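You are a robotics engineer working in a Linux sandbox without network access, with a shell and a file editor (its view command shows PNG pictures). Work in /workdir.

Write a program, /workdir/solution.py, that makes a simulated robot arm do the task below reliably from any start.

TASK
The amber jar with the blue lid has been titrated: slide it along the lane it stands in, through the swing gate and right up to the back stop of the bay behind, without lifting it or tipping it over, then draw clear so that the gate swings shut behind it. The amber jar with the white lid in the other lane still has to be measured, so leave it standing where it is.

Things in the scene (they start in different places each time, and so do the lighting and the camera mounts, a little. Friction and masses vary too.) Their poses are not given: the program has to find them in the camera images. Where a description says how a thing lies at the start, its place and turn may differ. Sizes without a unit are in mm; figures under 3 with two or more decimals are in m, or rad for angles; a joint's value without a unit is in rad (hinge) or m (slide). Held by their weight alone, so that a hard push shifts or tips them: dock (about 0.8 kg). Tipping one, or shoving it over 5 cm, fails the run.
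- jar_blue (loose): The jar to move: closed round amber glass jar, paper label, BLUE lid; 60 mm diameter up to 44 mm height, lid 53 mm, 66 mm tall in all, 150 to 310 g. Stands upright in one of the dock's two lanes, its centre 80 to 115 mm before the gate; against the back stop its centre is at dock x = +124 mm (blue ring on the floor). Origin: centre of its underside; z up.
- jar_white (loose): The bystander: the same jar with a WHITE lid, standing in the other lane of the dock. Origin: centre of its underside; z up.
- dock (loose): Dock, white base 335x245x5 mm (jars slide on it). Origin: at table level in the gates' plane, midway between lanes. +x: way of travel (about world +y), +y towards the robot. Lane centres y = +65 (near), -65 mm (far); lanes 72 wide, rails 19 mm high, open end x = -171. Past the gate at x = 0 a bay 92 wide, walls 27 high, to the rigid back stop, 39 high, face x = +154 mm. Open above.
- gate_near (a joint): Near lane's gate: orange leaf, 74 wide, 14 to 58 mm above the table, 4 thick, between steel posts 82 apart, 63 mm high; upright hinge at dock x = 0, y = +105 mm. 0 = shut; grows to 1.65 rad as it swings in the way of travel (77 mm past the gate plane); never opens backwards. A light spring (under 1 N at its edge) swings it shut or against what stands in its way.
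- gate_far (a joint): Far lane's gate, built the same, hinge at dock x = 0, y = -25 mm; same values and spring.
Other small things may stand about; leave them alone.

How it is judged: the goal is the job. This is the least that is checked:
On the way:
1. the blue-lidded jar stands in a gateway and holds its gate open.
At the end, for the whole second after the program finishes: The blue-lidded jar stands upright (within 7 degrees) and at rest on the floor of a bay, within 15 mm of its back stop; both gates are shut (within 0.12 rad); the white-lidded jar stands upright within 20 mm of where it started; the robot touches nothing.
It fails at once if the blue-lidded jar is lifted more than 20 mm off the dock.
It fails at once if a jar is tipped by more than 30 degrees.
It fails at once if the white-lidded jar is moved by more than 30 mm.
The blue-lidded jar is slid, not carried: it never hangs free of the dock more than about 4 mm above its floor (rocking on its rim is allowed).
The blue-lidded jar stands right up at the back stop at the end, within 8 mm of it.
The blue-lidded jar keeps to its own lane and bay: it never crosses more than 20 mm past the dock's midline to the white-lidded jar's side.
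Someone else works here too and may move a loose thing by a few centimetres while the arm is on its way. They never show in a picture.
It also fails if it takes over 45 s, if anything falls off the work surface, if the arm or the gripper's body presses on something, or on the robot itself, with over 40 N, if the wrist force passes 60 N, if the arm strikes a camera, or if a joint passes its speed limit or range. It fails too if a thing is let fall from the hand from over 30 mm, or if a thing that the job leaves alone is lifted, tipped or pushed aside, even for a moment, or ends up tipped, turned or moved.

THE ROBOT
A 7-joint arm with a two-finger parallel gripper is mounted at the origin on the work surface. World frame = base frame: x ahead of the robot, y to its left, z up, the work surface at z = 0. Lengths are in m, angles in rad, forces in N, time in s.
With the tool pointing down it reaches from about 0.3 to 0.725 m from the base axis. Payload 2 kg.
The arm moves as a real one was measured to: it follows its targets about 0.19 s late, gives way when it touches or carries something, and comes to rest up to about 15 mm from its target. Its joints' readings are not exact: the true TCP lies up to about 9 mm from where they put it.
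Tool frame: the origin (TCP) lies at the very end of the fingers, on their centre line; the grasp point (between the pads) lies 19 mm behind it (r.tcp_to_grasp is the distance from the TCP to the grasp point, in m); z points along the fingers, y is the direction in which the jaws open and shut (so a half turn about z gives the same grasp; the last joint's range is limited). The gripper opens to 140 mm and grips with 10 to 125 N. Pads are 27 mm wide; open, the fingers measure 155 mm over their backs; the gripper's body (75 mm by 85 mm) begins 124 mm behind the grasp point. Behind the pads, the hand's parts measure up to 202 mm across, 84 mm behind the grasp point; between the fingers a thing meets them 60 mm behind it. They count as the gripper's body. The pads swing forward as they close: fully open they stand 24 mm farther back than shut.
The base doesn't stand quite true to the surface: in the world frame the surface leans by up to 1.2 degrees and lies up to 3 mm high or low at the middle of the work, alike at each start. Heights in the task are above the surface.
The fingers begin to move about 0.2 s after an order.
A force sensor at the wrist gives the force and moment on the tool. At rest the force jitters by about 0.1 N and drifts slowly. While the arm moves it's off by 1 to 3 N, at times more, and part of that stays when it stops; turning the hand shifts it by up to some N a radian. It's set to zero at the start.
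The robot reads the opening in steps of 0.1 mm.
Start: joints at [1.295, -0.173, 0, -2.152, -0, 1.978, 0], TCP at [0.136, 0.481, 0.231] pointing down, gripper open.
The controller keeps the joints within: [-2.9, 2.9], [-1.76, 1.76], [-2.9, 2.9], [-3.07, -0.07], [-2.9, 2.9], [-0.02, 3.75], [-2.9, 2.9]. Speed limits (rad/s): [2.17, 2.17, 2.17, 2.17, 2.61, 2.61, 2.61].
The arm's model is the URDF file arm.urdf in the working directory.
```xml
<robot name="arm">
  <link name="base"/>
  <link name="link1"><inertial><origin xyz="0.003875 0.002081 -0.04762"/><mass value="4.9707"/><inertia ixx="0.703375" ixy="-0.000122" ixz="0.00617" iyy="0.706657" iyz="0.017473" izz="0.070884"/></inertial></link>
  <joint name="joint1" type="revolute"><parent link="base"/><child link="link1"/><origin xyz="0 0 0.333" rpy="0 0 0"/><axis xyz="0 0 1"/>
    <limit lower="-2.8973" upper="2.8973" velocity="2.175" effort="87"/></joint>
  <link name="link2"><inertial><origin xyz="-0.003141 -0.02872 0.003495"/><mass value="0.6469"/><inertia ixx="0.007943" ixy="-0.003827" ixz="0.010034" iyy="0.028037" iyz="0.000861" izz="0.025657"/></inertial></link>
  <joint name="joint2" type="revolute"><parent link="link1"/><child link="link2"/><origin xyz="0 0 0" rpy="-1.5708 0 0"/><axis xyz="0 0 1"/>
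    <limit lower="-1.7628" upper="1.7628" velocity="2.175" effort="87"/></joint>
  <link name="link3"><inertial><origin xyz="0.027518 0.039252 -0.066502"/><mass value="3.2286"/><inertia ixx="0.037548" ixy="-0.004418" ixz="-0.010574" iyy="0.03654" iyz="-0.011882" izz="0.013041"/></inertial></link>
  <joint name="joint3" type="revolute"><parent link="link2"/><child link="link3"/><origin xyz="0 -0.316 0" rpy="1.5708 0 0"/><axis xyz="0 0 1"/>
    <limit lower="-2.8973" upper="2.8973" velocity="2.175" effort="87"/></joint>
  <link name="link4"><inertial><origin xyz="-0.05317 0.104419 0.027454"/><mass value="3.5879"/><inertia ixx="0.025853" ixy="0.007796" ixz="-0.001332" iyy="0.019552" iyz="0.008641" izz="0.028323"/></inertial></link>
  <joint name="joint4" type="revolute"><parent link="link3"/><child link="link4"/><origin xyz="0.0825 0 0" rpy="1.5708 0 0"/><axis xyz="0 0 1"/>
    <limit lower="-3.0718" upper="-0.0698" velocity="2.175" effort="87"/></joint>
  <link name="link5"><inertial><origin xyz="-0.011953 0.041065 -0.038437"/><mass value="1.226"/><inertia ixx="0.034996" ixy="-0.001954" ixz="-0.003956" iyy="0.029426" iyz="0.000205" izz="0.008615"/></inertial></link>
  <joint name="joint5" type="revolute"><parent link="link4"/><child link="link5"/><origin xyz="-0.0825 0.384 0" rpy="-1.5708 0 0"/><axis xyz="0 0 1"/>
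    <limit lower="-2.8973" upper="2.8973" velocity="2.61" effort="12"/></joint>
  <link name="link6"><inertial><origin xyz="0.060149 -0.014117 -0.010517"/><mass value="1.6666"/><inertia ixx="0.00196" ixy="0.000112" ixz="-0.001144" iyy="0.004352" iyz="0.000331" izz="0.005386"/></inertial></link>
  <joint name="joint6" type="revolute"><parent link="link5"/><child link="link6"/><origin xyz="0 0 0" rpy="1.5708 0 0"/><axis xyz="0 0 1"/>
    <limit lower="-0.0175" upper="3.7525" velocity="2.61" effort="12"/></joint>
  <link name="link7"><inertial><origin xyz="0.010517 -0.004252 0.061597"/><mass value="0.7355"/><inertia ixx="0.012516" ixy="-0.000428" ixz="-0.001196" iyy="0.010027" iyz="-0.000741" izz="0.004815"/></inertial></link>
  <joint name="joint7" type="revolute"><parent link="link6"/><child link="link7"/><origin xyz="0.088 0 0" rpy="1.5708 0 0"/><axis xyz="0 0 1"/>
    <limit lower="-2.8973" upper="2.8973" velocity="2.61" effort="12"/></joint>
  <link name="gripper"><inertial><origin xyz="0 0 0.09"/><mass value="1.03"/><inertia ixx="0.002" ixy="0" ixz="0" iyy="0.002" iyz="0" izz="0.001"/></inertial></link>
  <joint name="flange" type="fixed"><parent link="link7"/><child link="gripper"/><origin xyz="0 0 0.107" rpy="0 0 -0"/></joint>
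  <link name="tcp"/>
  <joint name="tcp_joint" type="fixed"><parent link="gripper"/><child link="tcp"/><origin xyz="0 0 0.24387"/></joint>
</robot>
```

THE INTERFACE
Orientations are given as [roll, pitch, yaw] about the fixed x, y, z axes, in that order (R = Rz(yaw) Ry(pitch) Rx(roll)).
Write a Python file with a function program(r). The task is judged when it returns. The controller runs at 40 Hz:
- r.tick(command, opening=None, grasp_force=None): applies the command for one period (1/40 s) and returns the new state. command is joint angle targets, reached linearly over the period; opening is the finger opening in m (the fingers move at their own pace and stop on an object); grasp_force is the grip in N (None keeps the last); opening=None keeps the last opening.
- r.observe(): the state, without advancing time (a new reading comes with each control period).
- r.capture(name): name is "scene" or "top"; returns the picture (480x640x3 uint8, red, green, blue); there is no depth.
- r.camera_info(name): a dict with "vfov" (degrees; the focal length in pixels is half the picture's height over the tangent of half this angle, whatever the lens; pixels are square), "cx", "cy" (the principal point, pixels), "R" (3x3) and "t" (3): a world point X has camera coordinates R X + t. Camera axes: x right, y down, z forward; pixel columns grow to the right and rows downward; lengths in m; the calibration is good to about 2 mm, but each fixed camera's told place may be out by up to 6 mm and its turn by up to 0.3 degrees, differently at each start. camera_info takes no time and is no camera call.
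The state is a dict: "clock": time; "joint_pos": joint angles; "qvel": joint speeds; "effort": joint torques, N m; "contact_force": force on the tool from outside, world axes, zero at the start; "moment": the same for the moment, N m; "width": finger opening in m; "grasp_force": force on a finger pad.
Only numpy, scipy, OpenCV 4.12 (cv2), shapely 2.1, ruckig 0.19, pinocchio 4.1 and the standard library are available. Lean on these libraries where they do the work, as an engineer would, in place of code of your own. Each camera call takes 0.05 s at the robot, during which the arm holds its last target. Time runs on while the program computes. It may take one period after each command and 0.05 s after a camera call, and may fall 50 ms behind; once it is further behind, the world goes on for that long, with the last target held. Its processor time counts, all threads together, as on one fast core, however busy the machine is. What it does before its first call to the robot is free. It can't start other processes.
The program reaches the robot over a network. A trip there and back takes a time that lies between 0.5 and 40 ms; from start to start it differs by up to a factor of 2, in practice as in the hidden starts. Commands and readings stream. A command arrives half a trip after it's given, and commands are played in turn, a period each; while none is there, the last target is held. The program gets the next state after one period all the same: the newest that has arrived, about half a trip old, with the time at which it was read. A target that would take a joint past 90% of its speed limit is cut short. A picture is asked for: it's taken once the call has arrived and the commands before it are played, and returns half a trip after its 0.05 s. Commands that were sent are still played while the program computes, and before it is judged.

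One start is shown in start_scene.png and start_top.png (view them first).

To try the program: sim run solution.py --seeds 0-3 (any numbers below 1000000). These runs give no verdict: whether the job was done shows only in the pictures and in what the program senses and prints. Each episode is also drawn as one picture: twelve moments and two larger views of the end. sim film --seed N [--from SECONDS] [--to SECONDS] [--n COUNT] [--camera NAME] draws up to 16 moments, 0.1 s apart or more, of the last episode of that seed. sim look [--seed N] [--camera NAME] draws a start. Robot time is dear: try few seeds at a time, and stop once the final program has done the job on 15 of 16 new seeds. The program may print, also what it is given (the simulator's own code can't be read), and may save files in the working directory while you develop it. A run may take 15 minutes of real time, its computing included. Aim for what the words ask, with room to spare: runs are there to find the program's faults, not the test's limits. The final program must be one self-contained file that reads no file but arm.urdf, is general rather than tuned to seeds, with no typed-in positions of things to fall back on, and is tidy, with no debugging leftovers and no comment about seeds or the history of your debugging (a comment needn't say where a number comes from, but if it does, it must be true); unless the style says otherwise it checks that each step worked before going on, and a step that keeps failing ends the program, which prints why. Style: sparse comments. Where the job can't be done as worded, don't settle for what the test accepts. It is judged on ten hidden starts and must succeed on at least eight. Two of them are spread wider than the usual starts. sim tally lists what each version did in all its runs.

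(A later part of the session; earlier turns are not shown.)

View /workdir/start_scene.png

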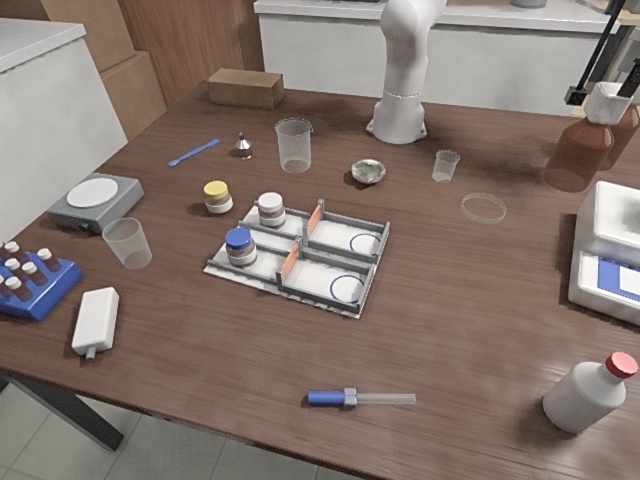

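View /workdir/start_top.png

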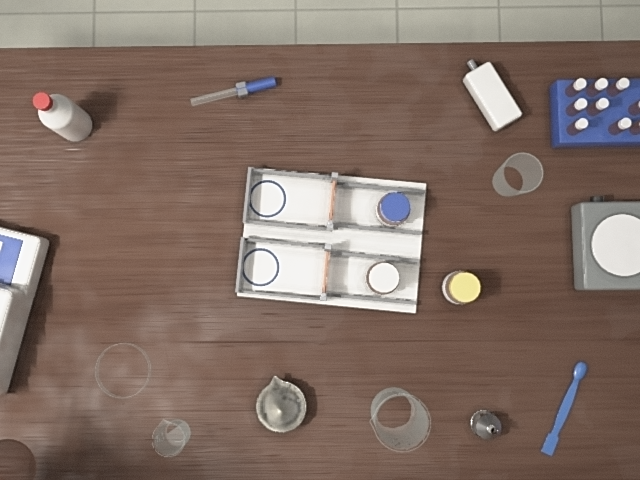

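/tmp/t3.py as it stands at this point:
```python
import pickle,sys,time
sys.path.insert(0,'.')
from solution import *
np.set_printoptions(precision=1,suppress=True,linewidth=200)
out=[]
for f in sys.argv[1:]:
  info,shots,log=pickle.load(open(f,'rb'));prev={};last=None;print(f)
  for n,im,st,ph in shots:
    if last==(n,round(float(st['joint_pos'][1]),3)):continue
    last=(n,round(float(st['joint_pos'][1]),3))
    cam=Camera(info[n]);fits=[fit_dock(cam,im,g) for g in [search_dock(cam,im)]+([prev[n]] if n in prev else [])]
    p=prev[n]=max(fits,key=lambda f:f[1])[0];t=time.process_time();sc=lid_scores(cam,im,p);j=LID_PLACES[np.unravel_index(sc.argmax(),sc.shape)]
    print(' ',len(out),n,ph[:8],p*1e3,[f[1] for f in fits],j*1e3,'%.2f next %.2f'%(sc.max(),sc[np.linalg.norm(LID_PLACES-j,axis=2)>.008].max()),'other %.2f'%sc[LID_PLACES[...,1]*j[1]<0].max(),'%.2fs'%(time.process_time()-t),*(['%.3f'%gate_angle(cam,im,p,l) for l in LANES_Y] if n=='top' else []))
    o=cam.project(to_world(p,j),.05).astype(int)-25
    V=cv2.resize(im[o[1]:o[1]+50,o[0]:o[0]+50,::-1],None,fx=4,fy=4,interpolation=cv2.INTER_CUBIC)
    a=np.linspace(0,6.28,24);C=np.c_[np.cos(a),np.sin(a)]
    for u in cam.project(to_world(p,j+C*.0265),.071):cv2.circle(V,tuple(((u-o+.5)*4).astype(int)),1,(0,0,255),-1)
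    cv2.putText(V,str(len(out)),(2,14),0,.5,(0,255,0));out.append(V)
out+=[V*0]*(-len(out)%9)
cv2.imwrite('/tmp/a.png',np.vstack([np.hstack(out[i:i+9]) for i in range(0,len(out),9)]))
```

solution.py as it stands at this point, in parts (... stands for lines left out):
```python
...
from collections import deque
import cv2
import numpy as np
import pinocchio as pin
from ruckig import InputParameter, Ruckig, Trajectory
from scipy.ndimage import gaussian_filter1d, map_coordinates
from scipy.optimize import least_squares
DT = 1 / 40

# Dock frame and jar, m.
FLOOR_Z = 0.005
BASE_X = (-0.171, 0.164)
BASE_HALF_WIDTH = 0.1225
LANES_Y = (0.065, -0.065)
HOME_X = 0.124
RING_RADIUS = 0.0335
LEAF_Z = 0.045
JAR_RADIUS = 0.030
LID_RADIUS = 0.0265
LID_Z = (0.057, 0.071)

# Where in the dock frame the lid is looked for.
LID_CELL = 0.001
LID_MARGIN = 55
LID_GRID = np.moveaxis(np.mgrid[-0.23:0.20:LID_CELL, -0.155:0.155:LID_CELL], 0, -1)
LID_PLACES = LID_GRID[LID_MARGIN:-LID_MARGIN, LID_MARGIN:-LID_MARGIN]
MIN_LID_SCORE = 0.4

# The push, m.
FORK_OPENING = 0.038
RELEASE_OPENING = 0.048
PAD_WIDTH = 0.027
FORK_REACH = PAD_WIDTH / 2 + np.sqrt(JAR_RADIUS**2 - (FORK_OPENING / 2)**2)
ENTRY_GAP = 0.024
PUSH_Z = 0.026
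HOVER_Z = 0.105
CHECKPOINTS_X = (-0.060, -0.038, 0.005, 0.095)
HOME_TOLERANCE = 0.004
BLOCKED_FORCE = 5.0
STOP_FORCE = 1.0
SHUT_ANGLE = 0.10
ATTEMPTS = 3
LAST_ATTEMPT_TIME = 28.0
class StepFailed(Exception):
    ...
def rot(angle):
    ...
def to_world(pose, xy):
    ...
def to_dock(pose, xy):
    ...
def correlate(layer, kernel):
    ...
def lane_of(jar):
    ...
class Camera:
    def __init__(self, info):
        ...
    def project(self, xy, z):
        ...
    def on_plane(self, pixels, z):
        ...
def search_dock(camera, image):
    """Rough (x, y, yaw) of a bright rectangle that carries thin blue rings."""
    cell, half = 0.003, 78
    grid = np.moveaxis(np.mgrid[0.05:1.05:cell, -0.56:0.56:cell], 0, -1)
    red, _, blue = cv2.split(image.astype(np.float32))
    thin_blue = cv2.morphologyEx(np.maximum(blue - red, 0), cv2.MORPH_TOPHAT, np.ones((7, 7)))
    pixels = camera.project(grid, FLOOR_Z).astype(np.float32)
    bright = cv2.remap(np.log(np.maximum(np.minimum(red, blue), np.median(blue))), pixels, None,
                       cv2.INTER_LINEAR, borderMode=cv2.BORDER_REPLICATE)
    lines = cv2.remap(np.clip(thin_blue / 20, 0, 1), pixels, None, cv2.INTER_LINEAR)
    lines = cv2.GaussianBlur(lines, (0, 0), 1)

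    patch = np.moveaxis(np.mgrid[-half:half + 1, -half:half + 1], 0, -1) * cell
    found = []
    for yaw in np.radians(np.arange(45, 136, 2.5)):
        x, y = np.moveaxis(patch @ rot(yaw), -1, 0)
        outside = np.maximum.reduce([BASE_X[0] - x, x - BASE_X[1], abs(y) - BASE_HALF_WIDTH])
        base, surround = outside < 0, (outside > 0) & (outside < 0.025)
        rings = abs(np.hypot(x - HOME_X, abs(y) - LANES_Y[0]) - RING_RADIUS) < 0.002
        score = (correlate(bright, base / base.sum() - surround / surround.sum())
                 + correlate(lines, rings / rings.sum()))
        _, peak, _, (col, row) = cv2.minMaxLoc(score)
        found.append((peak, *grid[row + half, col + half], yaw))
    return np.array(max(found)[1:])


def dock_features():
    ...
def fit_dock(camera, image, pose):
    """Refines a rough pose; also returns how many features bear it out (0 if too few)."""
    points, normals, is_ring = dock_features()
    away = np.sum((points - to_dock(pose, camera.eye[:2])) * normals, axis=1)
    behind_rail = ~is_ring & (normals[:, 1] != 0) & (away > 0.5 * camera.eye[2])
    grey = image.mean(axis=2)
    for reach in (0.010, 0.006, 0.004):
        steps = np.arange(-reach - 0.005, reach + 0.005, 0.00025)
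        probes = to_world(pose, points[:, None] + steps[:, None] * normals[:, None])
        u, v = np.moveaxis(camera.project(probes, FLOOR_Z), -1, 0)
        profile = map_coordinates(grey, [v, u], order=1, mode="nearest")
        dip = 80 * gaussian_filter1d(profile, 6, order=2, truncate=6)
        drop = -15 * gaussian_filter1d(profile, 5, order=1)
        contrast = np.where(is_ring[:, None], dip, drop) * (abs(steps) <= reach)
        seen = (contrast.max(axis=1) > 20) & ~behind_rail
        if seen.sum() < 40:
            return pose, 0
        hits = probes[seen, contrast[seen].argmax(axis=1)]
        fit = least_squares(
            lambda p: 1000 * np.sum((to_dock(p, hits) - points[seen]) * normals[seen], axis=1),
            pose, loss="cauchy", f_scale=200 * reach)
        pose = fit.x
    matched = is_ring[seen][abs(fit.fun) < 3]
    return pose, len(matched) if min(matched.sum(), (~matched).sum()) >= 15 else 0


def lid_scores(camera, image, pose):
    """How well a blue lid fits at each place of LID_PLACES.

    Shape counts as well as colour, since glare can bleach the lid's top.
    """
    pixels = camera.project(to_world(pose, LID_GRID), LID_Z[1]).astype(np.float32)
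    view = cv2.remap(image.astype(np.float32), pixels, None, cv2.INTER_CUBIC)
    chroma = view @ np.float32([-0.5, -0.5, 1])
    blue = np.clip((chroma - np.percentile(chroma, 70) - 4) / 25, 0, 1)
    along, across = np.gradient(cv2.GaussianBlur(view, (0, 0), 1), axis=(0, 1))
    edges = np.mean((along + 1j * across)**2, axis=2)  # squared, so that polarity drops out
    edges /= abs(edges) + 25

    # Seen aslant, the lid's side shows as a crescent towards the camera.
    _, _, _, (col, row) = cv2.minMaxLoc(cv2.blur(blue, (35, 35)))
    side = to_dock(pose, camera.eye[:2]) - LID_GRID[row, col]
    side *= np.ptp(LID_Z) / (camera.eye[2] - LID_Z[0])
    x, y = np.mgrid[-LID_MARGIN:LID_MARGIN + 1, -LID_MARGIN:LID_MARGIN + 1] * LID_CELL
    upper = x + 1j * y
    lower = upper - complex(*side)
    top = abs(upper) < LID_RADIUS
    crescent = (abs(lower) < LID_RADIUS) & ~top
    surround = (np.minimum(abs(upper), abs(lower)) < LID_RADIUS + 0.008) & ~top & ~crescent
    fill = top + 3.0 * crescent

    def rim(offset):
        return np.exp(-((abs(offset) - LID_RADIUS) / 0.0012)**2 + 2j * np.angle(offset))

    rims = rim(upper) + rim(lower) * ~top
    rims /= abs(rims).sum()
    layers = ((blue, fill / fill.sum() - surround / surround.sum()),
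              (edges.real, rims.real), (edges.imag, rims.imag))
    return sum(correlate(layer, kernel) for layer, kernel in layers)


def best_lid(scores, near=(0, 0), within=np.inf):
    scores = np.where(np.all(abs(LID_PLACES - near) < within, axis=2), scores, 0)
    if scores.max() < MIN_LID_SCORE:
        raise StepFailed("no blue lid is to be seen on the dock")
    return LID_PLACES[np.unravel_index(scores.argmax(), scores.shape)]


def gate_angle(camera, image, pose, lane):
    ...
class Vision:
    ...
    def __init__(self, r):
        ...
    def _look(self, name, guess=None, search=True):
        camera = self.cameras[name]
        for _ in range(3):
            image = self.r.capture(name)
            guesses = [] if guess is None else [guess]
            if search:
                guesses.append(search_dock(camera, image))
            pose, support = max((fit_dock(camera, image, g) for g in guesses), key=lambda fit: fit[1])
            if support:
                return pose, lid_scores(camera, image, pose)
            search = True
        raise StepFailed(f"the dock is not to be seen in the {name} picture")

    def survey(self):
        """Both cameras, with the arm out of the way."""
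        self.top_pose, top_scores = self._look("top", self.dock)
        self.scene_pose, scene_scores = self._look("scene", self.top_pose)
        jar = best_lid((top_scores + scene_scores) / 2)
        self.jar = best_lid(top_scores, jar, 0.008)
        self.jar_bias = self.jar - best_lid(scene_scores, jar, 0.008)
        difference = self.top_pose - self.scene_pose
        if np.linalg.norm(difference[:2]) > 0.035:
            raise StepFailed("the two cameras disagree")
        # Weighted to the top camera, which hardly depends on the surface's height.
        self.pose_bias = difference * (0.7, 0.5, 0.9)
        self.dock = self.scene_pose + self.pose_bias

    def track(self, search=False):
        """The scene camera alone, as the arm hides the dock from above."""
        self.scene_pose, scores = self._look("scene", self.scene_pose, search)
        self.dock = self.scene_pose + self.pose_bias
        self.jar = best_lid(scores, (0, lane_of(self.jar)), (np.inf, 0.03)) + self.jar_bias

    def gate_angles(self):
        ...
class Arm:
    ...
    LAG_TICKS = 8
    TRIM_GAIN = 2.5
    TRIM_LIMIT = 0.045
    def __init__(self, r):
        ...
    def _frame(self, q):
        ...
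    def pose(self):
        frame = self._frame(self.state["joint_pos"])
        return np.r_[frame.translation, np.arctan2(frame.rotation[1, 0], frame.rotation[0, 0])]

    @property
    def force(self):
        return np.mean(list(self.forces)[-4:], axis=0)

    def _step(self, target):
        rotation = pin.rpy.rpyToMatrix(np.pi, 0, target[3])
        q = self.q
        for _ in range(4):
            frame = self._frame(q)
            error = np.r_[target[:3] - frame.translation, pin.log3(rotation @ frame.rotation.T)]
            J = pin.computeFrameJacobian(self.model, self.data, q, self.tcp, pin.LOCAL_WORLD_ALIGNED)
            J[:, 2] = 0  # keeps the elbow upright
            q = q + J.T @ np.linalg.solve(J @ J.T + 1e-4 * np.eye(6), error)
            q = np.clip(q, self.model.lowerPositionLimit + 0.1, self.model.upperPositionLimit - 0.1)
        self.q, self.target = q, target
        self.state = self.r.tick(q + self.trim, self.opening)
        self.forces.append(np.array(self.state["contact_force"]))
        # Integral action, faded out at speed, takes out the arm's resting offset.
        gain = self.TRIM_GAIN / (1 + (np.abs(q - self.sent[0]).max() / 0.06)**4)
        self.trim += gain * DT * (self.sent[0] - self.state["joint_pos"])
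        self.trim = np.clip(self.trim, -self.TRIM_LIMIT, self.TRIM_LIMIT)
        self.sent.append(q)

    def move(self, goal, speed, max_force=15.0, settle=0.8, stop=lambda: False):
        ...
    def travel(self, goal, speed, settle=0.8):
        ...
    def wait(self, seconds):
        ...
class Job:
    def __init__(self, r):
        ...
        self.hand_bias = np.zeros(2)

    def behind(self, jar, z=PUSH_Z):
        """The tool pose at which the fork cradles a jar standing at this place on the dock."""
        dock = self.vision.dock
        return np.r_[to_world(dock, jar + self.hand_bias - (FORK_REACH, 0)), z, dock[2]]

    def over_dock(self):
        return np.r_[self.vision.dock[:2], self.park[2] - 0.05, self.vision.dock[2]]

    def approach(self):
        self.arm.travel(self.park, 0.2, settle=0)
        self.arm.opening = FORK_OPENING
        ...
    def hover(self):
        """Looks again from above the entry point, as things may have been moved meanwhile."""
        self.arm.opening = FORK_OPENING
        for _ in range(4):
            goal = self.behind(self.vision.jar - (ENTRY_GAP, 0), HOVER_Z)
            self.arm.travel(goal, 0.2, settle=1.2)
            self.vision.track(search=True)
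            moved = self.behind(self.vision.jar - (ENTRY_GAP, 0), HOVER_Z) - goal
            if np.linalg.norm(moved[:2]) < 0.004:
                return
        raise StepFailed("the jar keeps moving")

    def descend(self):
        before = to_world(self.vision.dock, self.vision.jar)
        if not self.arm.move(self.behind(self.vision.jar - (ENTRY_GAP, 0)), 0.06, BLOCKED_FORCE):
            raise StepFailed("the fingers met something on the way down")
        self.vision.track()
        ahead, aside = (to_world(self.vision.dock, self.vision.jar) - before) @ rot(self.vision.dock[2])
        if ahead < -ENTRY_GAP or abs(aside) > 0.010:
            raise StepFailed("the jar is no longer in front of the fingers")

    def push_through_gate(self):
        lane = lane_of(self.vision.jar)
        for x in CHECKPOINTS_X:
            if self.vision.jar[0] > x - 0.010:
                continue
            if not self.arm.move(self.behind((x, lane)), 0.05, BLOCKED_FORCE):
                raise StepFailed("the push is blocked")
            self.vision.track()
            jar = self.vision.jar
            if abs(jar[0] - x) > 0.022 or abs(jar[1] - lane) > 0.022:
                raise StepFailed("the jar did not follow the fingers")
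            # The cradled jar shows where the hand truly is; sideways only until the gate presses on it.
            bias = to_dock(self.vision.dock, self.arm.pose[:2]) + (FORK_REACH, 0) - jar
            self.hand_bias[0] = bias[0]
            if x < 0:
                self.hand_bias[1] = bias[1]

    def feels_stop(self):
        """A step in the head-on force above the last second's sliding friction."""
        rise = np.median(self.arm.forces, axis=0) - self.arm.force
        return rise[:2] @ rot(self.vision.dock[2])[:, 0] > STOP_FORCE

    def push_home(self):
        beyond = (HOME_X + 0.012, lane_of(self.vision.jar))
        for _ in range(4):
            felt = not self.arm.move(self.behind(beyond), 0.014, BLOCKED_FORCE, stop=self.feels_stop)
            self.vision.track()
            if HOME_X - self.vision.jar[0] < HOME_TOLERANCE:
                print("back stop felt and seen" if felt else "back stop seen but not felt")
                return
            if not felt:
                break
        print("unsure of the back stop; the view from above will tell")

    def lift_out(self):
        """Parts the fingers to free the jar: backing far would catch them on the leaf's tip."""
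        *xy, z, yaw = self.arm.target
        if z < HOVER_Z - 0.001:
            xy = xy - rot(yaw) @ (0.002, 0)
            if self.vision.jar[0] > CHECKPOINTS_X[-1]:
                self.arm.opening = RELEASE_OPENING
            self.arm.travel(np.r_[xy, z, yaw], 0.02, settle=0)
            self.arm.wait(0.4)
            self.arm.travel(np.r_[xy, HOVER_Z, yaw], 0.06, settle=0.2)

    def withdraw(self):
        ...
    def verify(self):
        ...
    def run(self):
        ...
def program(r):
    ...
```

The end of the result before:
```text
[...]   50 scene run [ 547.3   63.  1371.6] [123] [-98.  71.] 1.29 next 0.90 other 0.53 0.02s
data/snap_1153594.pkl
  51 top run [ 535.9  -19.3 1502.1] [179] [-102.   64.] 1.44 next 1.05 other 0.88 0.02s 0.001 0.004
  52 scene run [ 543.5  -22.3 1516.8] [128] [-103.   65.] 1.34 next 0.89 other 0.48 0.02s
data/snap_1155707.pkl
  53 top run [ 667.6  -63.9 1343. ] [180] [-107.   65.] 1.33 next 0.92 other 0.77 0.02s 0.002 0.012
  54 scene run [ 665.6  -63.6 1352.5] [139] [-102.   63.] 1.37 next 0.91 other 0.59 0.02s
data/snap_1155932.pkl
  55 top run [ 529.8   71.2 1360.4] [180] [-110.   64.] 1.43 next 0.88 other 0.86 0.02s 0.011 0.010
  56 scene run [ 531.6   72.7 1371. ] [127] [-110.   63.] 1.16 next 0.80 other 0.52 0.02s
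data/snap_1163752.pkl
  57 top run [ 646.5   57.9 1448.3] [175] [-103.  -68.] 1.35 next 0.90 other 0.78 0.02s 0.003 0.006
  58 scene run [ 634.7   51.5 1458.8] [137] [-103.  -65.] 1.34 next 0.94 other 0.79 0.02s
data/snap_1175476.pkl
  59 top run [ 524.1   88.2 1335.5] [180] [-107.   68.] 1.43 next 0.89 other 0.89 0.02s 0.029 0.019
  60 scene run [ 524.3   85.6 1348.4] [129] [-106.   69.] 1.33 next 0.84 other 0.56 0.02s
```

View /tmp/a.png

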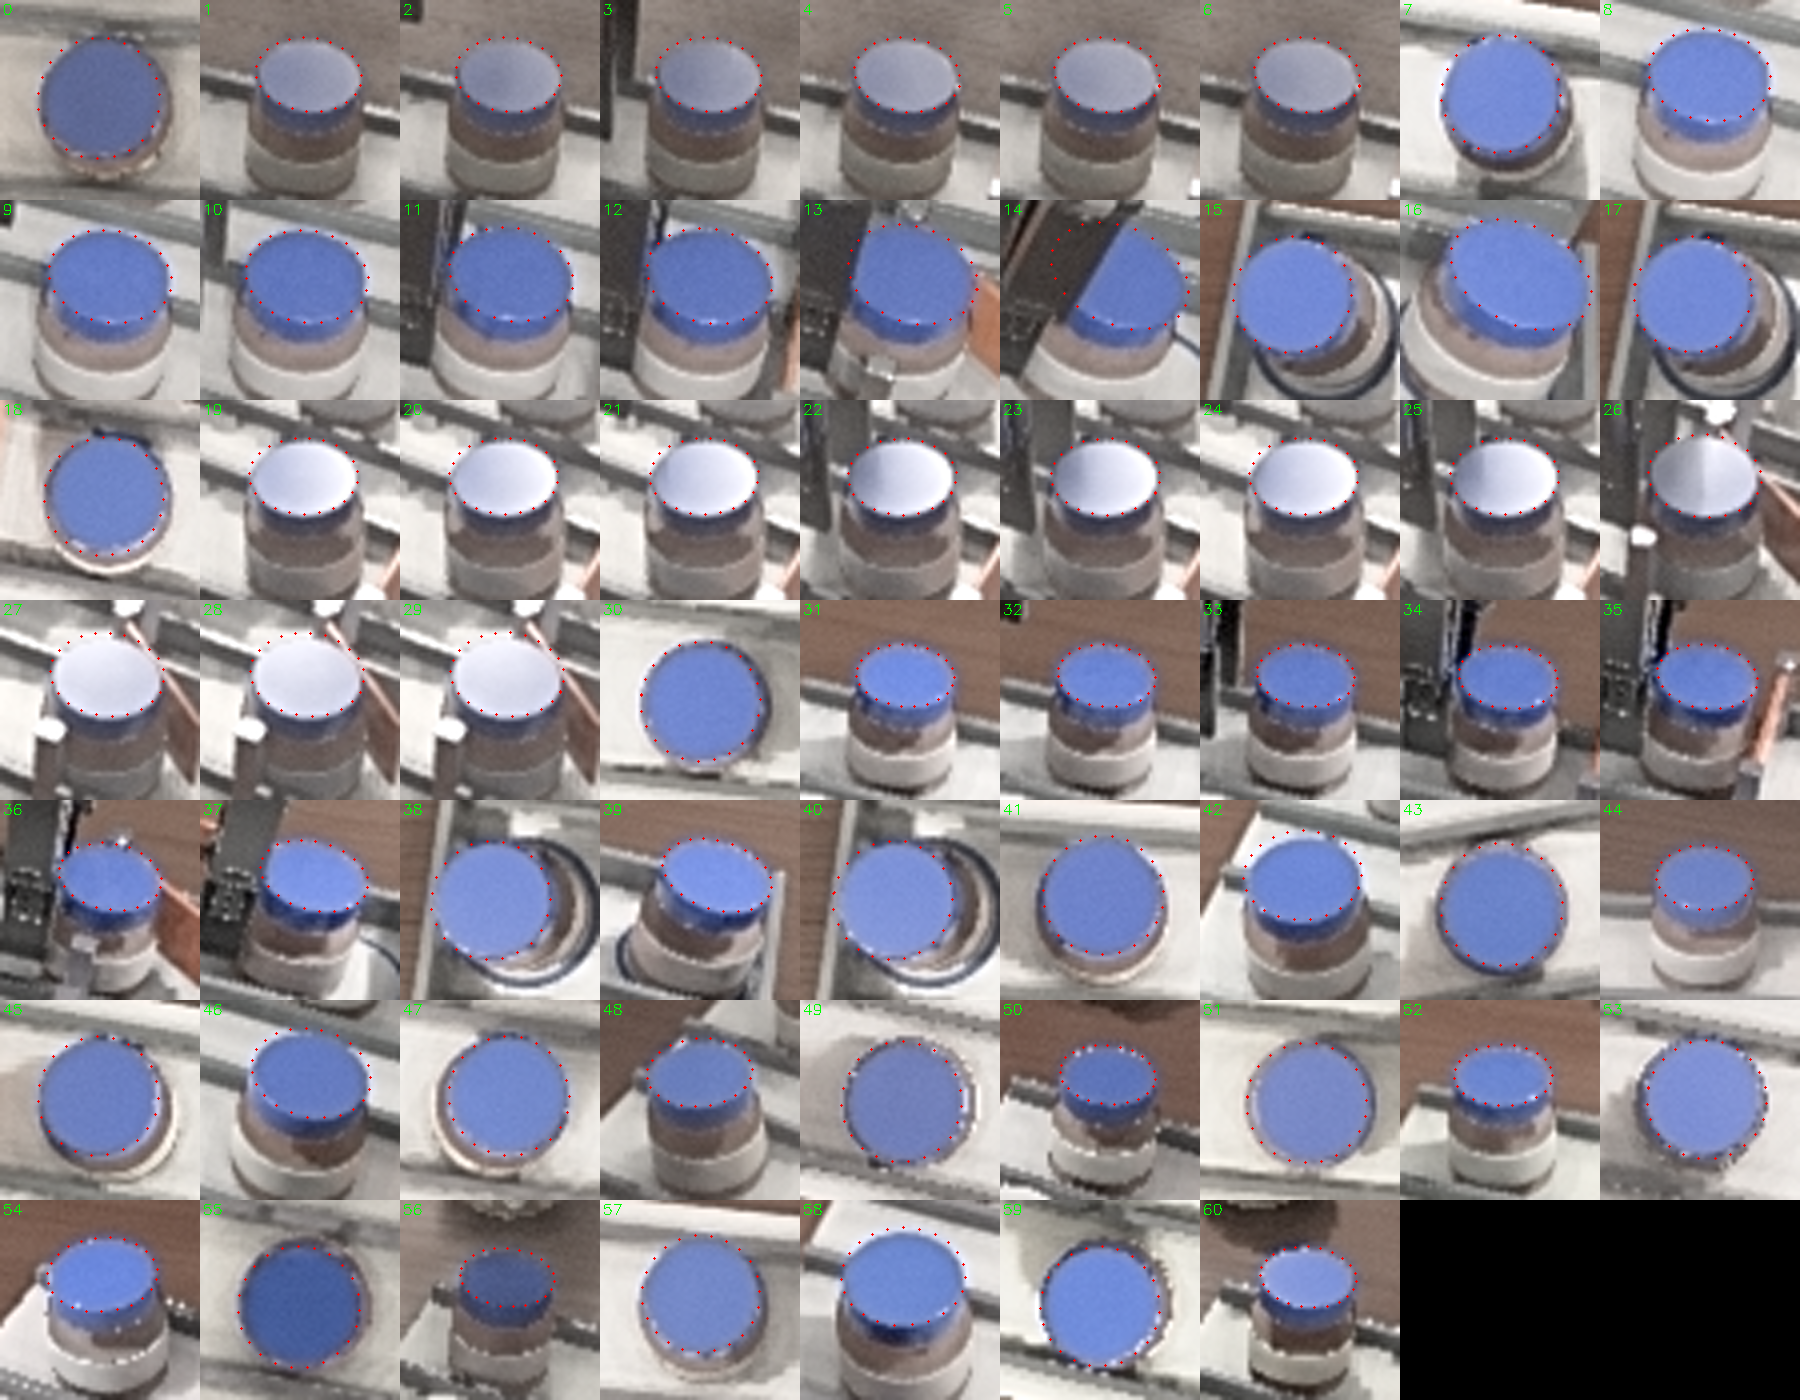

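```bash
cd /workdir; python3 - <<'E'
s=open('solution.py').read()
def rp(a,b):
    global s
    assert a in s,a
    s=s.replace(a,b)
def between(a,b,new):
    global s
    i=s.index(a);j=s.index(b,i);s=s[:i]+new+s[j:]
rp('"""Rough (x, y, yaw) of a','"""The likeliest rough poses (x, y, yaw) of a')
rp("return np.array(max(found)[1:])","return [np.array(pose) for _, *pose in sorted(found)[-4:]]")
rp("guesses.append(search_dock(camera, image))","guesses += search_dock(camera, image)")
rp("+ correlate(lines, rings / rings.sum()))","+ correlate(lines, 2 * rings / rings.sum()))")
rp("also returns how many features bear it out (0 if too few).","also returns how many features bear it out.")
between("    matched = is_ring","\n\ndef lid_scores","    return pose, np.sum(abs(fit.fun) < 3)\n")
rp("            if support:","            if support >= MIN_DOCK_FEATURES:")
rp("MIN_LID_SCORE = 0.4\n","\nMIN_DOCK_FEATURES = 70\nLID_FOUND_SCORE = 0.9\nLID_TRACKED_SCORE = 0.75\n")
rp("def best_lid(scores, near=(0, 0), within=np.inf):","def best_lid(scores, near=(0, 0), within=np.inf, least=0):")
rp("scores.max() < MIN_LID_SCORE","scores.max() <= least")
rp("best_lid((top_scores + scene_scores) / 2)","best_lid((top_scores + scene_scores) / 2, least=LID_FOUND_SCORE)")
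rp("""        self.jar = best_lid(scores, (0, lane_of(self.jar)), (np.inf, 0.03)) + self.jar_bias
""","""        lid = best_lid(scores, (0, lane_of(self.jar)), (np.inf, 0.03), LID_TRACKED_SCORE)
        self.jar = lid + self.jar_bias

    def glimpse(self):
        \"\"\"Like track, but returns False if the hand is in the way.\"\"\"
        try:
            self.track()
        except StepFailed:
            return False
        return True
""")
rp("""way down")
        self.vision.track()
""","""way down")
        self.vision.glimpse()
""")
rp("""            self.vision.track()
            jar = self.vision.jar
""","""            if not self.vision.glimpse():
                print("the jar is out of sight; going on by feel")
                continue
            jar = self.vision.jar
""")
rp("self.hand_bias[1] = bias[1]","self.hand_bias[1] += np.clip(bias[1] - self.hand_bias[1], -LANE_PLAY, LANE_PLAY)")
rp("HOME_X = 0.124\n","LANE_PLAY = 0.006\nHOME_X = 0.124\n")
rp("    def over_dock",'''    def cradle(self):
        """The place on the dock of a jar cradled in the fork, going by the joints."""
        return to_dock(self.vision.dock, self.arm.pose[:2]) + (FORK_REACH, 0) - self.hand_bias

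    def over_dock''')
between("            bias = to_dock","    def feels_stop",'''            ahead, aside = self.cradle() - jar
            self.hand_bias += ahead, np.clip(aside, -LANE_PLAY, LANE_PLAY) if x < 0 else 0

''')
between("            self.vision.track()\n            if HOME_X","    def lift_out",'''            seen = self.vision.glimpse()
            seen_home = seen and HOME_X - self.vision.jar[0] < HOME_TOLERANCE
            if seen_home or not felt or self.cradle()[0] > HOME_X:
                break
        print(f"back stop {'felt' if felt else 'not felt'}, jar {'seen' if seen_home else 'not seen'} at it")

''')
rp("        for _ in range(4):\n            felt","        for _ in range(3):\n            felt")
rp("if self.vision.jar[0] > CHECKPOINTS_X[-1]:","if self.cradle()[0] > CHECKPOINTS_X[-1]:")
rp("""            felt = not""","""            self.arm.forget_forces()
            felt = not""")
rp("    def _step(",'''    def forget_forces(self):
        self.forces.extend([self.force] * self.forces.maxlen)

    def _step(''')
open('solution.py','w').write(s)
E
sed -i 's/\[search_dock(cam,im)\]+/search_dock(cam,im)+/' /tmp/t3.py; python3 /tmp/t3.py data/run_* data/snap_* | grep scene | cut -c1-85
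for s in $(seq 20 49); do sim look --seed $s --camera top >/dev/null; done
python3 -c "
import cv2,numpy as np
o=[cv2.putText(cv2.resize(cv2.imread(f'pics/look_{s}.png'),(320,240),interpolation=cv2.INTER_AREA),str(s),(5,22),0,.8,(0,255,0),2) for s in range(20,50)]
cv2.imwrite('/tmp/b.png',np.vstack([np.hstack(o[i:i+6]) for i in range(0,30,6)]))"
```

View /tmp/b.png

```text
  1 scene run [ 646.8   49.8 1526.3] [np.int64(120), np.int64(122), np.int64(120), np
  2 scene hover [ 646.9   49.9 1526.7] [np.int64(122), np.int64(122), np.int64(60), n
  3 scene descend [ 646.9   50.  1526. ] [np.int64(122), np.int64(122), np.int64(122)
  4 scene hover [ 646.9   49.9 1526.6] [np.int64(121), np.int64(61), np.int64(123), n
  5 scene hover [ 646.8   49.8 1526.7] [np.int64(122), np.int64(123), np.int64(122), 
  6 scene hover [ 646.8   49.8 1526.7] [np.int64(125), np.int64(124), np.int64(124), 
  8 scene run [ 593.6  106.8 1452.5] [np.int64(118), np.int64(120), np.int64(122), np
  9 scene hover [ 593.6  107.5 1451. ] [np.int64(103), np.int64(104), np.int64(103), 
  10 scene descend [ 593.6  107.8 1450.8] [np.int64(110), np.int64(111), np.int64(110
  11 scene push_thr [ 593.6  106.8 1452.6] [np.int64(120), np.int64(119), np.int64(12
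  12 scene push_thr [ 593.7  106.8 1452.4] [np.int64(116), np.int64(115), np.int64(12
  13 scene push_thr [ 593.6  106.8 1452.5] [np.int64(117), np.int64(116), np.int64(11
  14 scene push_thr [ 593.7  106.6 1451.2] [np.int64(100), np.int64(101), np.int64(10
  16 scene verify [ 593.7  106.6 1451.9] [np.int64(95), np.int64(100), np.int64(97), 
  19 scene run [ 570.4  -41.  1379.3] [np.int64(54), np.int64(114), np.int64(112), np
  20 scene hover [ 570.4  -40.8 1378.3] [np.int64(107), np.int64(107), np.int64(107),
  21 scene hover [ 570.5  -40.7 1378.4] [np.int64(107), np.int64(101), np.int64(101),
  22 scene descend [ 570.4  -40.6 1378.7] [np.int64(57), np.int64(94), np.int64(94), 
  23 scene descend [ 570.4  -40.7 1378.8] [np.int64(51), np.int64(98), np.int64(100),
  24 scene hover [ 570.5  -40.7 1378.2] [np.int64(109), np.int64(101), np.int64(102),
  25 scene descend [ 570.5  -40.6 1378.6] [np.int64(56), np.int64(97), np.int64(97), 
  26 scene push_thr [ 570.4  -41.  1379.1] [np.int64(59), np.int64(113), np.int64(112
  27 scene hover [ 570.4  -40.8 1378.2] [np.int64(101), np.int64(56), np.int64(101), 
  28 scene hover [ 570.4  -40.7 1378.3] [np.int64(101), np.int64(54), np.int64(101), 
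  29 scene hover [ 570.4  -40.7 1378.7] [np.int64(102), np.int64(57), np.int64(103), 
  31 scene run [ 577.2   31.4 1481.1] [np.int64(123), np.int64(125), np.int64(124), n
  32 scene hover [ 577.1   31.4 1481.4] [np.int64(126), np.int64(127), np.int64(127),
  33 scene descend [ 577.2   31.7 1479.7] [np.int64(117), np.int64(118), np.int64(117
  34 scene push_thr [ 577.1   31.4 1481.1] [np.int64(125), np.int64(125), np.int64(12
  35 scene push_thr [ 577.1   31.4 1481.2] [np.int64(68), np.int64(124), np.int64(126
  36 scene push_thr [ 577.2   31.4 1480.9] [np.int64(64), np.int64(119), np.int64(118
  37 scene push_thr [ 577.4   31.1 1483.7] [np.int64(107), np.int64(105), np.int64(10
  39 scene verify [ 576.2   37.  1467.9] [np.int64(111), np.int64(113), np.int64(112)
  42 scene run [ 614.3   19.8 1503.2] [np.int64(141), np.int64(141), np.int64(141), n
  44 scene run [ 524.6   15.1 1770.3] [np.int64(130), np.int64(130), np.int64(130), n
  46 scene run [ 611.3  149.2 1419.7] [np.int64(138), np.int64(138), np.int64(138), n
  48 scene run [ 548.3 -125.5 1406.7] [np.int64(118), np.int64(120), np.int64(120), n
  50 scene run [ 547.3   63.  1371.8] [np.int64(122), np.int64(122), np.int64(124), n
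  52 scene run [ 543.5  -22.3 1516.8] [np.int64(129), np.int64(128), np.int64(128), n
  54 scene run [ 665.6  -63.6 1352.2] [np.int64(139), np.int64(139), np.int64(139), n
  56 scene run [ 531.6   72.6 1370.6] [np.int64(62), np.int64(127), np.int64(127), np
  58 scene run [ 634.7   51.5 1458.6] [np.int64(137), np.int64(138), np.int64(137), n
  60 scene run [ 524.3   85.6 1348.3] [np.int64(68), np.int64(129), np.int64(129), np
[ WARN:0@0.107] global loadsave.cpp:275 findDecoder imread_('pics/look_34.png'): can't open/read file: check file path/integrity
Traceback (most recent call last):
  File "<string>", line 3, in <module>
    o=[cv2.putText(cv2.resize(cv2.imread(f'pics/look_{s}.png'),(320,240),interpolation=cv2.INTER_AREA),str(s),(5,22),0,.8,(0,255,0),2) for s in range(20,50)]
                   ~~~~~~~~~~^^^^^^^^^^^^^^^^^^^^^^^^^^^^^^^^^^^^^^^^^^^^^^^^^^^^^^^^^^^^^^^^^^^^^^^^^
cv2.error: OpenCV(4.12.0) /io/opencv/modules/imgproc/src/resize.cpp:4208: error: (-215:Assertion failed) !ssize.empty() in function 'resize'
```

```text
The path /tmp/b.png does not exist. Please provide a valid path.
```

```bash
cd /workdir; sed -i 's/MIN_DOCK_FEATURES = 70/MIN_DOCK_FEATURES = 78/' solution.py; python3 -c "
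import cv2,numpy as np
o=[cv2.putText(cv2.resize(cv2.imread(f'pics/look_{s-16}.png'),(320,240),interpolation=cv2.INTER_AREA),str(s),(5,22),0,.8,(0,255,0),2) for s in range(20,50)]
cv2.imwrite('/tmp/b.png',np.vstack([np.hstack(o[i:i+6]) for i in range(0,30,6)]))"
```

View /tmp/b.png

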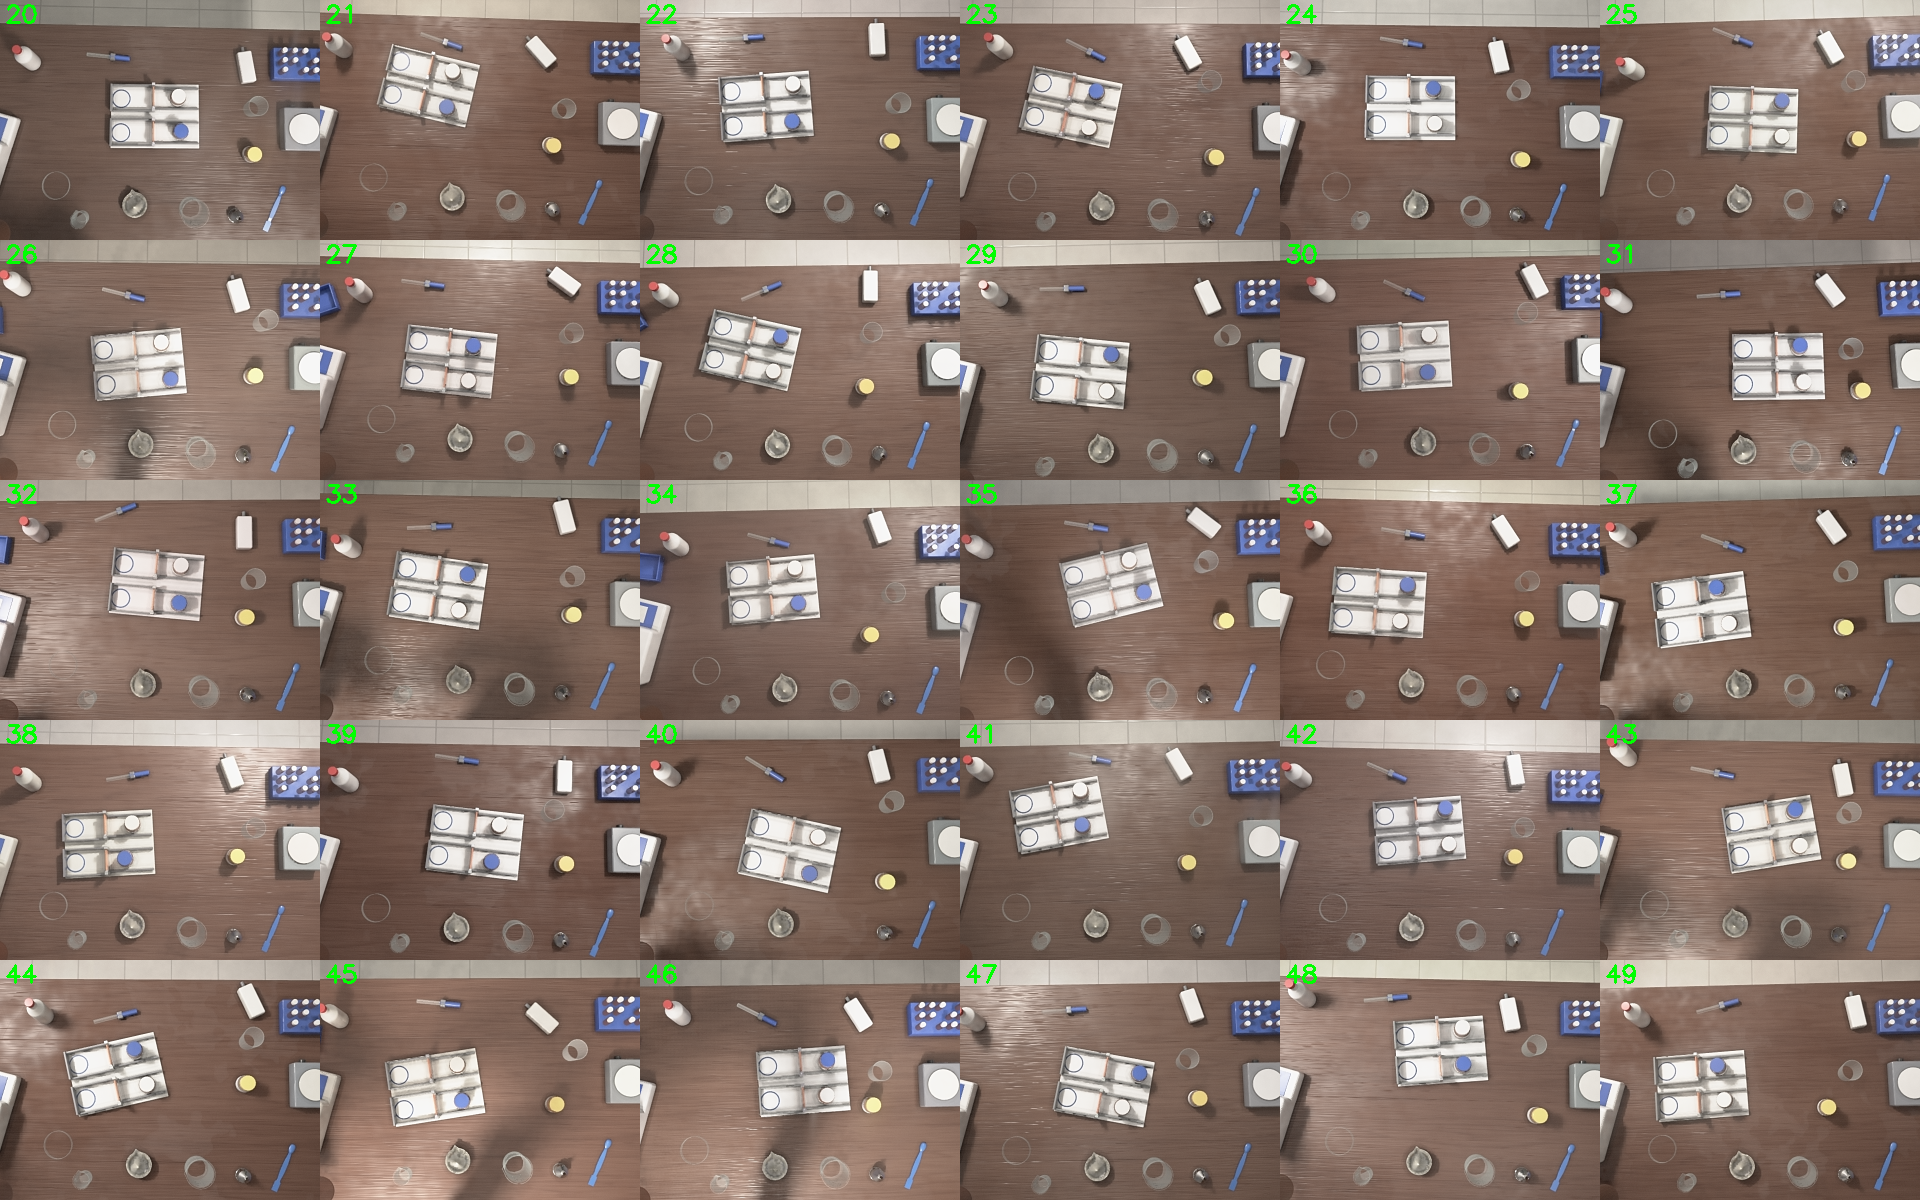

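```bash
cd /workdir; mkdir -p old; mv data/run_* old/; cat solution.py hooks.py > dev.py; for s in 4 44 37 46; do sim run dev.py --seeds $s; done
```

```text
seed 4: ran (34.11 s, 2.18 s of it while the program computed)
  peaks (forces smoothed over 0.04 s; joint_speed as a share of its limit): {'wrist_N': 4.62, 'joint_speed': 0.44}
  printed:
    0.0 run survey dock [ 571.   -39.5 1357.2] jar [-54. -61.] cradle [452.7 535.3] z230.7 F [0. 0. 0.] diff [  0.8   3.1 -24.6] [ 4. -1.]
    6.1 hover track dock [ 571.1  -39.1 1356.1] jar [-55. -61.] cradle [-76.9 -64.5] z105.6 F [ 0.3  0.1 -0. ]
    8.0 descend track dock [ 571.  -39. 1356.] jar [-55. -61.] cradle [-79.5 -61.3] z26.7 F [ 0.1  0.8 -0.5]
    9.4 push_through_gate track dock [ 571.   -39.1 1356.2] jar [-29. -58.] cradle [-37.8 -63.7] z25.5 F [ 0.1 -0.1 -0. ]
    11.2 push_through_gate track dock [ 570.9  -39.5 1357.3] jar [ -0. -61.] cradle [ -3.4 -74.4] z27.2 F [ 1.9 -1.8  1.3]
    13.5 push_through_gate track dock [ 583.3   14.7 1454.2] jar [ 41. -71.] cradle [ 28.6 -68.8] z25.2 F [-0.9 -2.7  0.9]
    attempt 1: the jar did not follow the fingers
    17.4 hover track dock [ 583.3   14.8 1454.4] jar [ 40. -80.] cradle [ 14.3 -75.5] z104.9 F [0.3 0.2 0.2]
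    18.2 hover track dock [ 583.2   14.8 1454.6] jar [ 40. -80.] cradle [ 13.7 -84.8] z105.2 F [ 0.4 -0.2  0.1]
    20.2 descend track dock [ 583.3   14.9 1454.7] jar [ 40. -80.] cradle [ 13.  -84.8] z26.8 F [ 0.4  0.2 -0.1]
    22.8 push_through_gate track dock [ 583.1   14.3 1457.1] jar [107. -73.] cradle [ 93.3 -70.7] z25.6 F [ 0.7  0.4 -0. ]
    23.4 push_home track dock [ 583.    14.1 1456.9] jar [107. -73.] cradle [ 93.5 -71.1] z26.3 F [ 0.8 -0.9  0.3]
    back stop felt, jar not seen at it
    25.6 push_home push_home dock [ 583.    14.1 1456.9] jar [107. -73.] cradle [118.6 -72.2] z29.2 F [ 0.3 -2.5  1.5]
    32.1 verify survey dock [ 583.9   13.6 1454.6] jar [127. -73.] cradle [444.2 498.6] z265.5 F [-0.3 -0.  -0.1] diff [  1.7   2.5 -25.3] [ 0. -1.]
    done: jar -3.0 mm from the back stop, gates within 0.02 rad of shut
    data/run_1144089.pkl
seed 4 drawn, picture: /workdir/pics/film_18_4.png
1 run
seed 44: ran (24.46 s, 1.18 s of it while the program computed)
  peaks (forces smoothed over 0.04 s; joint_speed as a share of its limit): {'wrist_N': 2.53, 'joint_speed': 0.46}
  printed:
    0.0 run survey dock [ 590.    45.2 1807.6] jar [-89. -66.] cradle [566.5 339.2] z230.7 F [0. 0. 0.] diff [  3.4   2.2 -15.1] [ 3. -4.]
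    6.1 hover track dock [ 590.1   45.4 1806.1] jar [-89. -66.] cradle [-112.2  -70.5] z105.0 F [-0.2 -0.2  0.2]
    8.0 descend track dock [ 590.    45.6 1806.1] jar [-89. -66.] cradle [-113.7  -66. ] z27.0 F [-0.  -0.2 -0.3]
    9.5 push_through_gate track dock [ 590.1   45.3 1807.5] jar [-53. -62.] cradle [-60.8 -64. ] z26.4 F [ 0.3 -0.2 -0.6]
    10.2 push_through_gate track dock [ 590.1   45.2 1807.5] jar [-38. -65.] cradle [-46.3 -66.5] z27.3 F [-0.3 -0.5  0.5]
    11.5 push_through_gate track dock [ 590.1   45.2 1807.6] jar [  2. -67.] cradle [ -3.8 -67.7] z25.9 F [ 1.  -0.8  0.3]
    the jar is out of sight; going on by feel
    back stop felt, jar not seen at it
    16.6 push_home push_home dock [ 591.7   44.3 1795.8] jar [  2. -67.] cradle [125.9 -63.6] z26.0 F [ 0.7 -2.   0.7]
    22.5 verify survey dock [ 590.1   45.2 1808.2] jar [129. -62.] cradle [561.7 341.5] z265.6 F [-0.5  0.1 -0.2] diff [  3.2   2.2 -13.7] [ 2. -1.]
    done: jar -5.0 mm from the back stop, gates within 0.01 rad of shut
    data/run_1125108.pkl
seed 44 drawn, picture: /workdir/pics/film_19_44.png
1 run
seed 37: ran (25.36 s, 1.21 s of it while the program computed)
  peaks (forces smoothed over 0.04 s; joint_speed as a share of its limit): {'wrist_N': 2.83, 'joint_speed': 0.45}
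  printed:
    0.0 run survey dock [ 541.7   90.1 1673.6] jar [-73. -66.] cradle [466.8 363.5] z230.7 F [0. 0. 0.] diff [-4.  -0.5 -0.9] [-1. -2.]
    5.9 hover track dock [ 541.8   90.  1673.1] jar [-73. -66.] cradle [-96.1 -70.7] z104.8 F [ 0.  -0.2  0.1]
    7.8 descend track dock [ 541.8   89.9 1673.2] jar [-73. -66.] cradle [-97.5 -66.3] z27.1 F [ 0.2 -0.6 -0.5]
    9.3 push_through_gate track dock [ 541.6   90.2 1674.8] jar [-54. -62.] cradle [-60.7 -65.1] z24.7 F [ 0.3 -0.6 -0.2]
    10.7 push_through_gate track dock [ 541.8   90.  1672.7] jar [-30. -58.] cradle [-43.3 -66.1] z26.2 F [ 0.2 -0.8  0.2]
    12.5 push_through_gate track dock [ 541.7   90.2 1675.4] jar [ -3. -71.] cradle [ -8.4 -75. ] z25.9 F [-0.1 -0.7  0.6]
    14.8 push_through_gate track dock [ 542.7   89.5 1666.5] jar [ 96. -66.] cradle [ 90.2 -71.1] z26.3 F [ 0.5 -1.  -0.2]
    back stop felt, jar not seen at it
    17.6 push_home push_home dock [ 542.8   89.5 1667.2] jar [ 96. -66.] cradle [123.1 -72.9] z26.1 F [ 0.5 -2.5  0.8]
    23.4 verify survey dock [ 542.    88.7 1673. ] jar [130. -70.] cradle [463.2 365.2] z265.8 F [-0.5  0.  -0.4] diff [-4.1 -2.6  2.5] [ 3. -2.]
    done: jar -6.0 mm from the back stop, gates within 0.00 rad of shut
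    data/run_1139974.pkl
seed 37 drawn, picture: /workdir/pics/film_20_37.png
1 run
seed 46: ran (26.11 s, 1.18 s of it while the program computed)
  peaks (forces smoothed over 0.04 s; joint_speed as a share of its limit): {'wrist_N': 2.0, 'joint_speed': 0.47}
  printed:
    0.0 run survey dock [ 575.6 -152.8 1631.3] jar [-95. -63.] cradle [695.5 400.5] z230.7 F [0. 0. 0.] diff [ -2.6  -1.7 -12.2] [ 1. -2.]
    6.5 hover track dock [ 575.6 -152.8 1631.3] jar [-96. -63.] cradle [-118.9  -67.3] z105.2 F [-0.2 -0.3 -0.1]
    8.4 descend track dock [ 575.6 -152.7 1631.6] jar [-96. -63.] cradle [-120.3  -63. ] z27.2 F [-0.2 -0.   0. ]
    10.7 push_through_gate track dock [ 575.7 -153.2 1632.8] jar [-55. -58.] cradle [-59.8 -63.3] z27.5 F [ 0.2 -0.4  0. ]
    11.4 push_through_gate track dock [ 575.6 -153.  1632.6] jar [-40. -64.] cradle [-43.4 -70.3] z27.2 F [-0.1 -0.3  0.5]
    12.9 push_through_gate track dock [ 575.6 -152.8 1631.2] jar [  7. -65.] cradle [  2.5 -70.8] z25.1 F [ 0.7 -0.8 -0.9]
    15.1 push_through_gate track dock [ 575.7 -152.6 1631. ] jar [ 98. -73.] cradle [ 89.8 -71.3] z26.9 F [ 0.6 -1.2  0.6]
    17.9 push_home track dock [ 576.  -152.6 1629.7] jar [126. -64.] cradle [123.9 -70.8] z26.2 F [ 0.3 -1.9  0.2]
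    back stop felt, jar seen at it
    17.9 push_home push_home dock [ 576.  -152.6 1629.7] jar [126. -64.] cradle [123.9 -70.8] z26.2 F [ 0.3 -1.9  0.2]
    24.1 verify survey dock [ 575.7 -152.5 1631.6] jar [126. -64.] cradle [691.9 401.3] z264.8 F [-0.3 -0.2 -0.3] diff [ -2.8  -1.9 -11.1] [ 2. -2.]
    done: jar -2.0 mm from the back stop, gates within 0.01 rad of shut
    data/run_1142438.pkl
seed 46 drawn, picture: /workdir/pics/film_21_46.png
1 run
```

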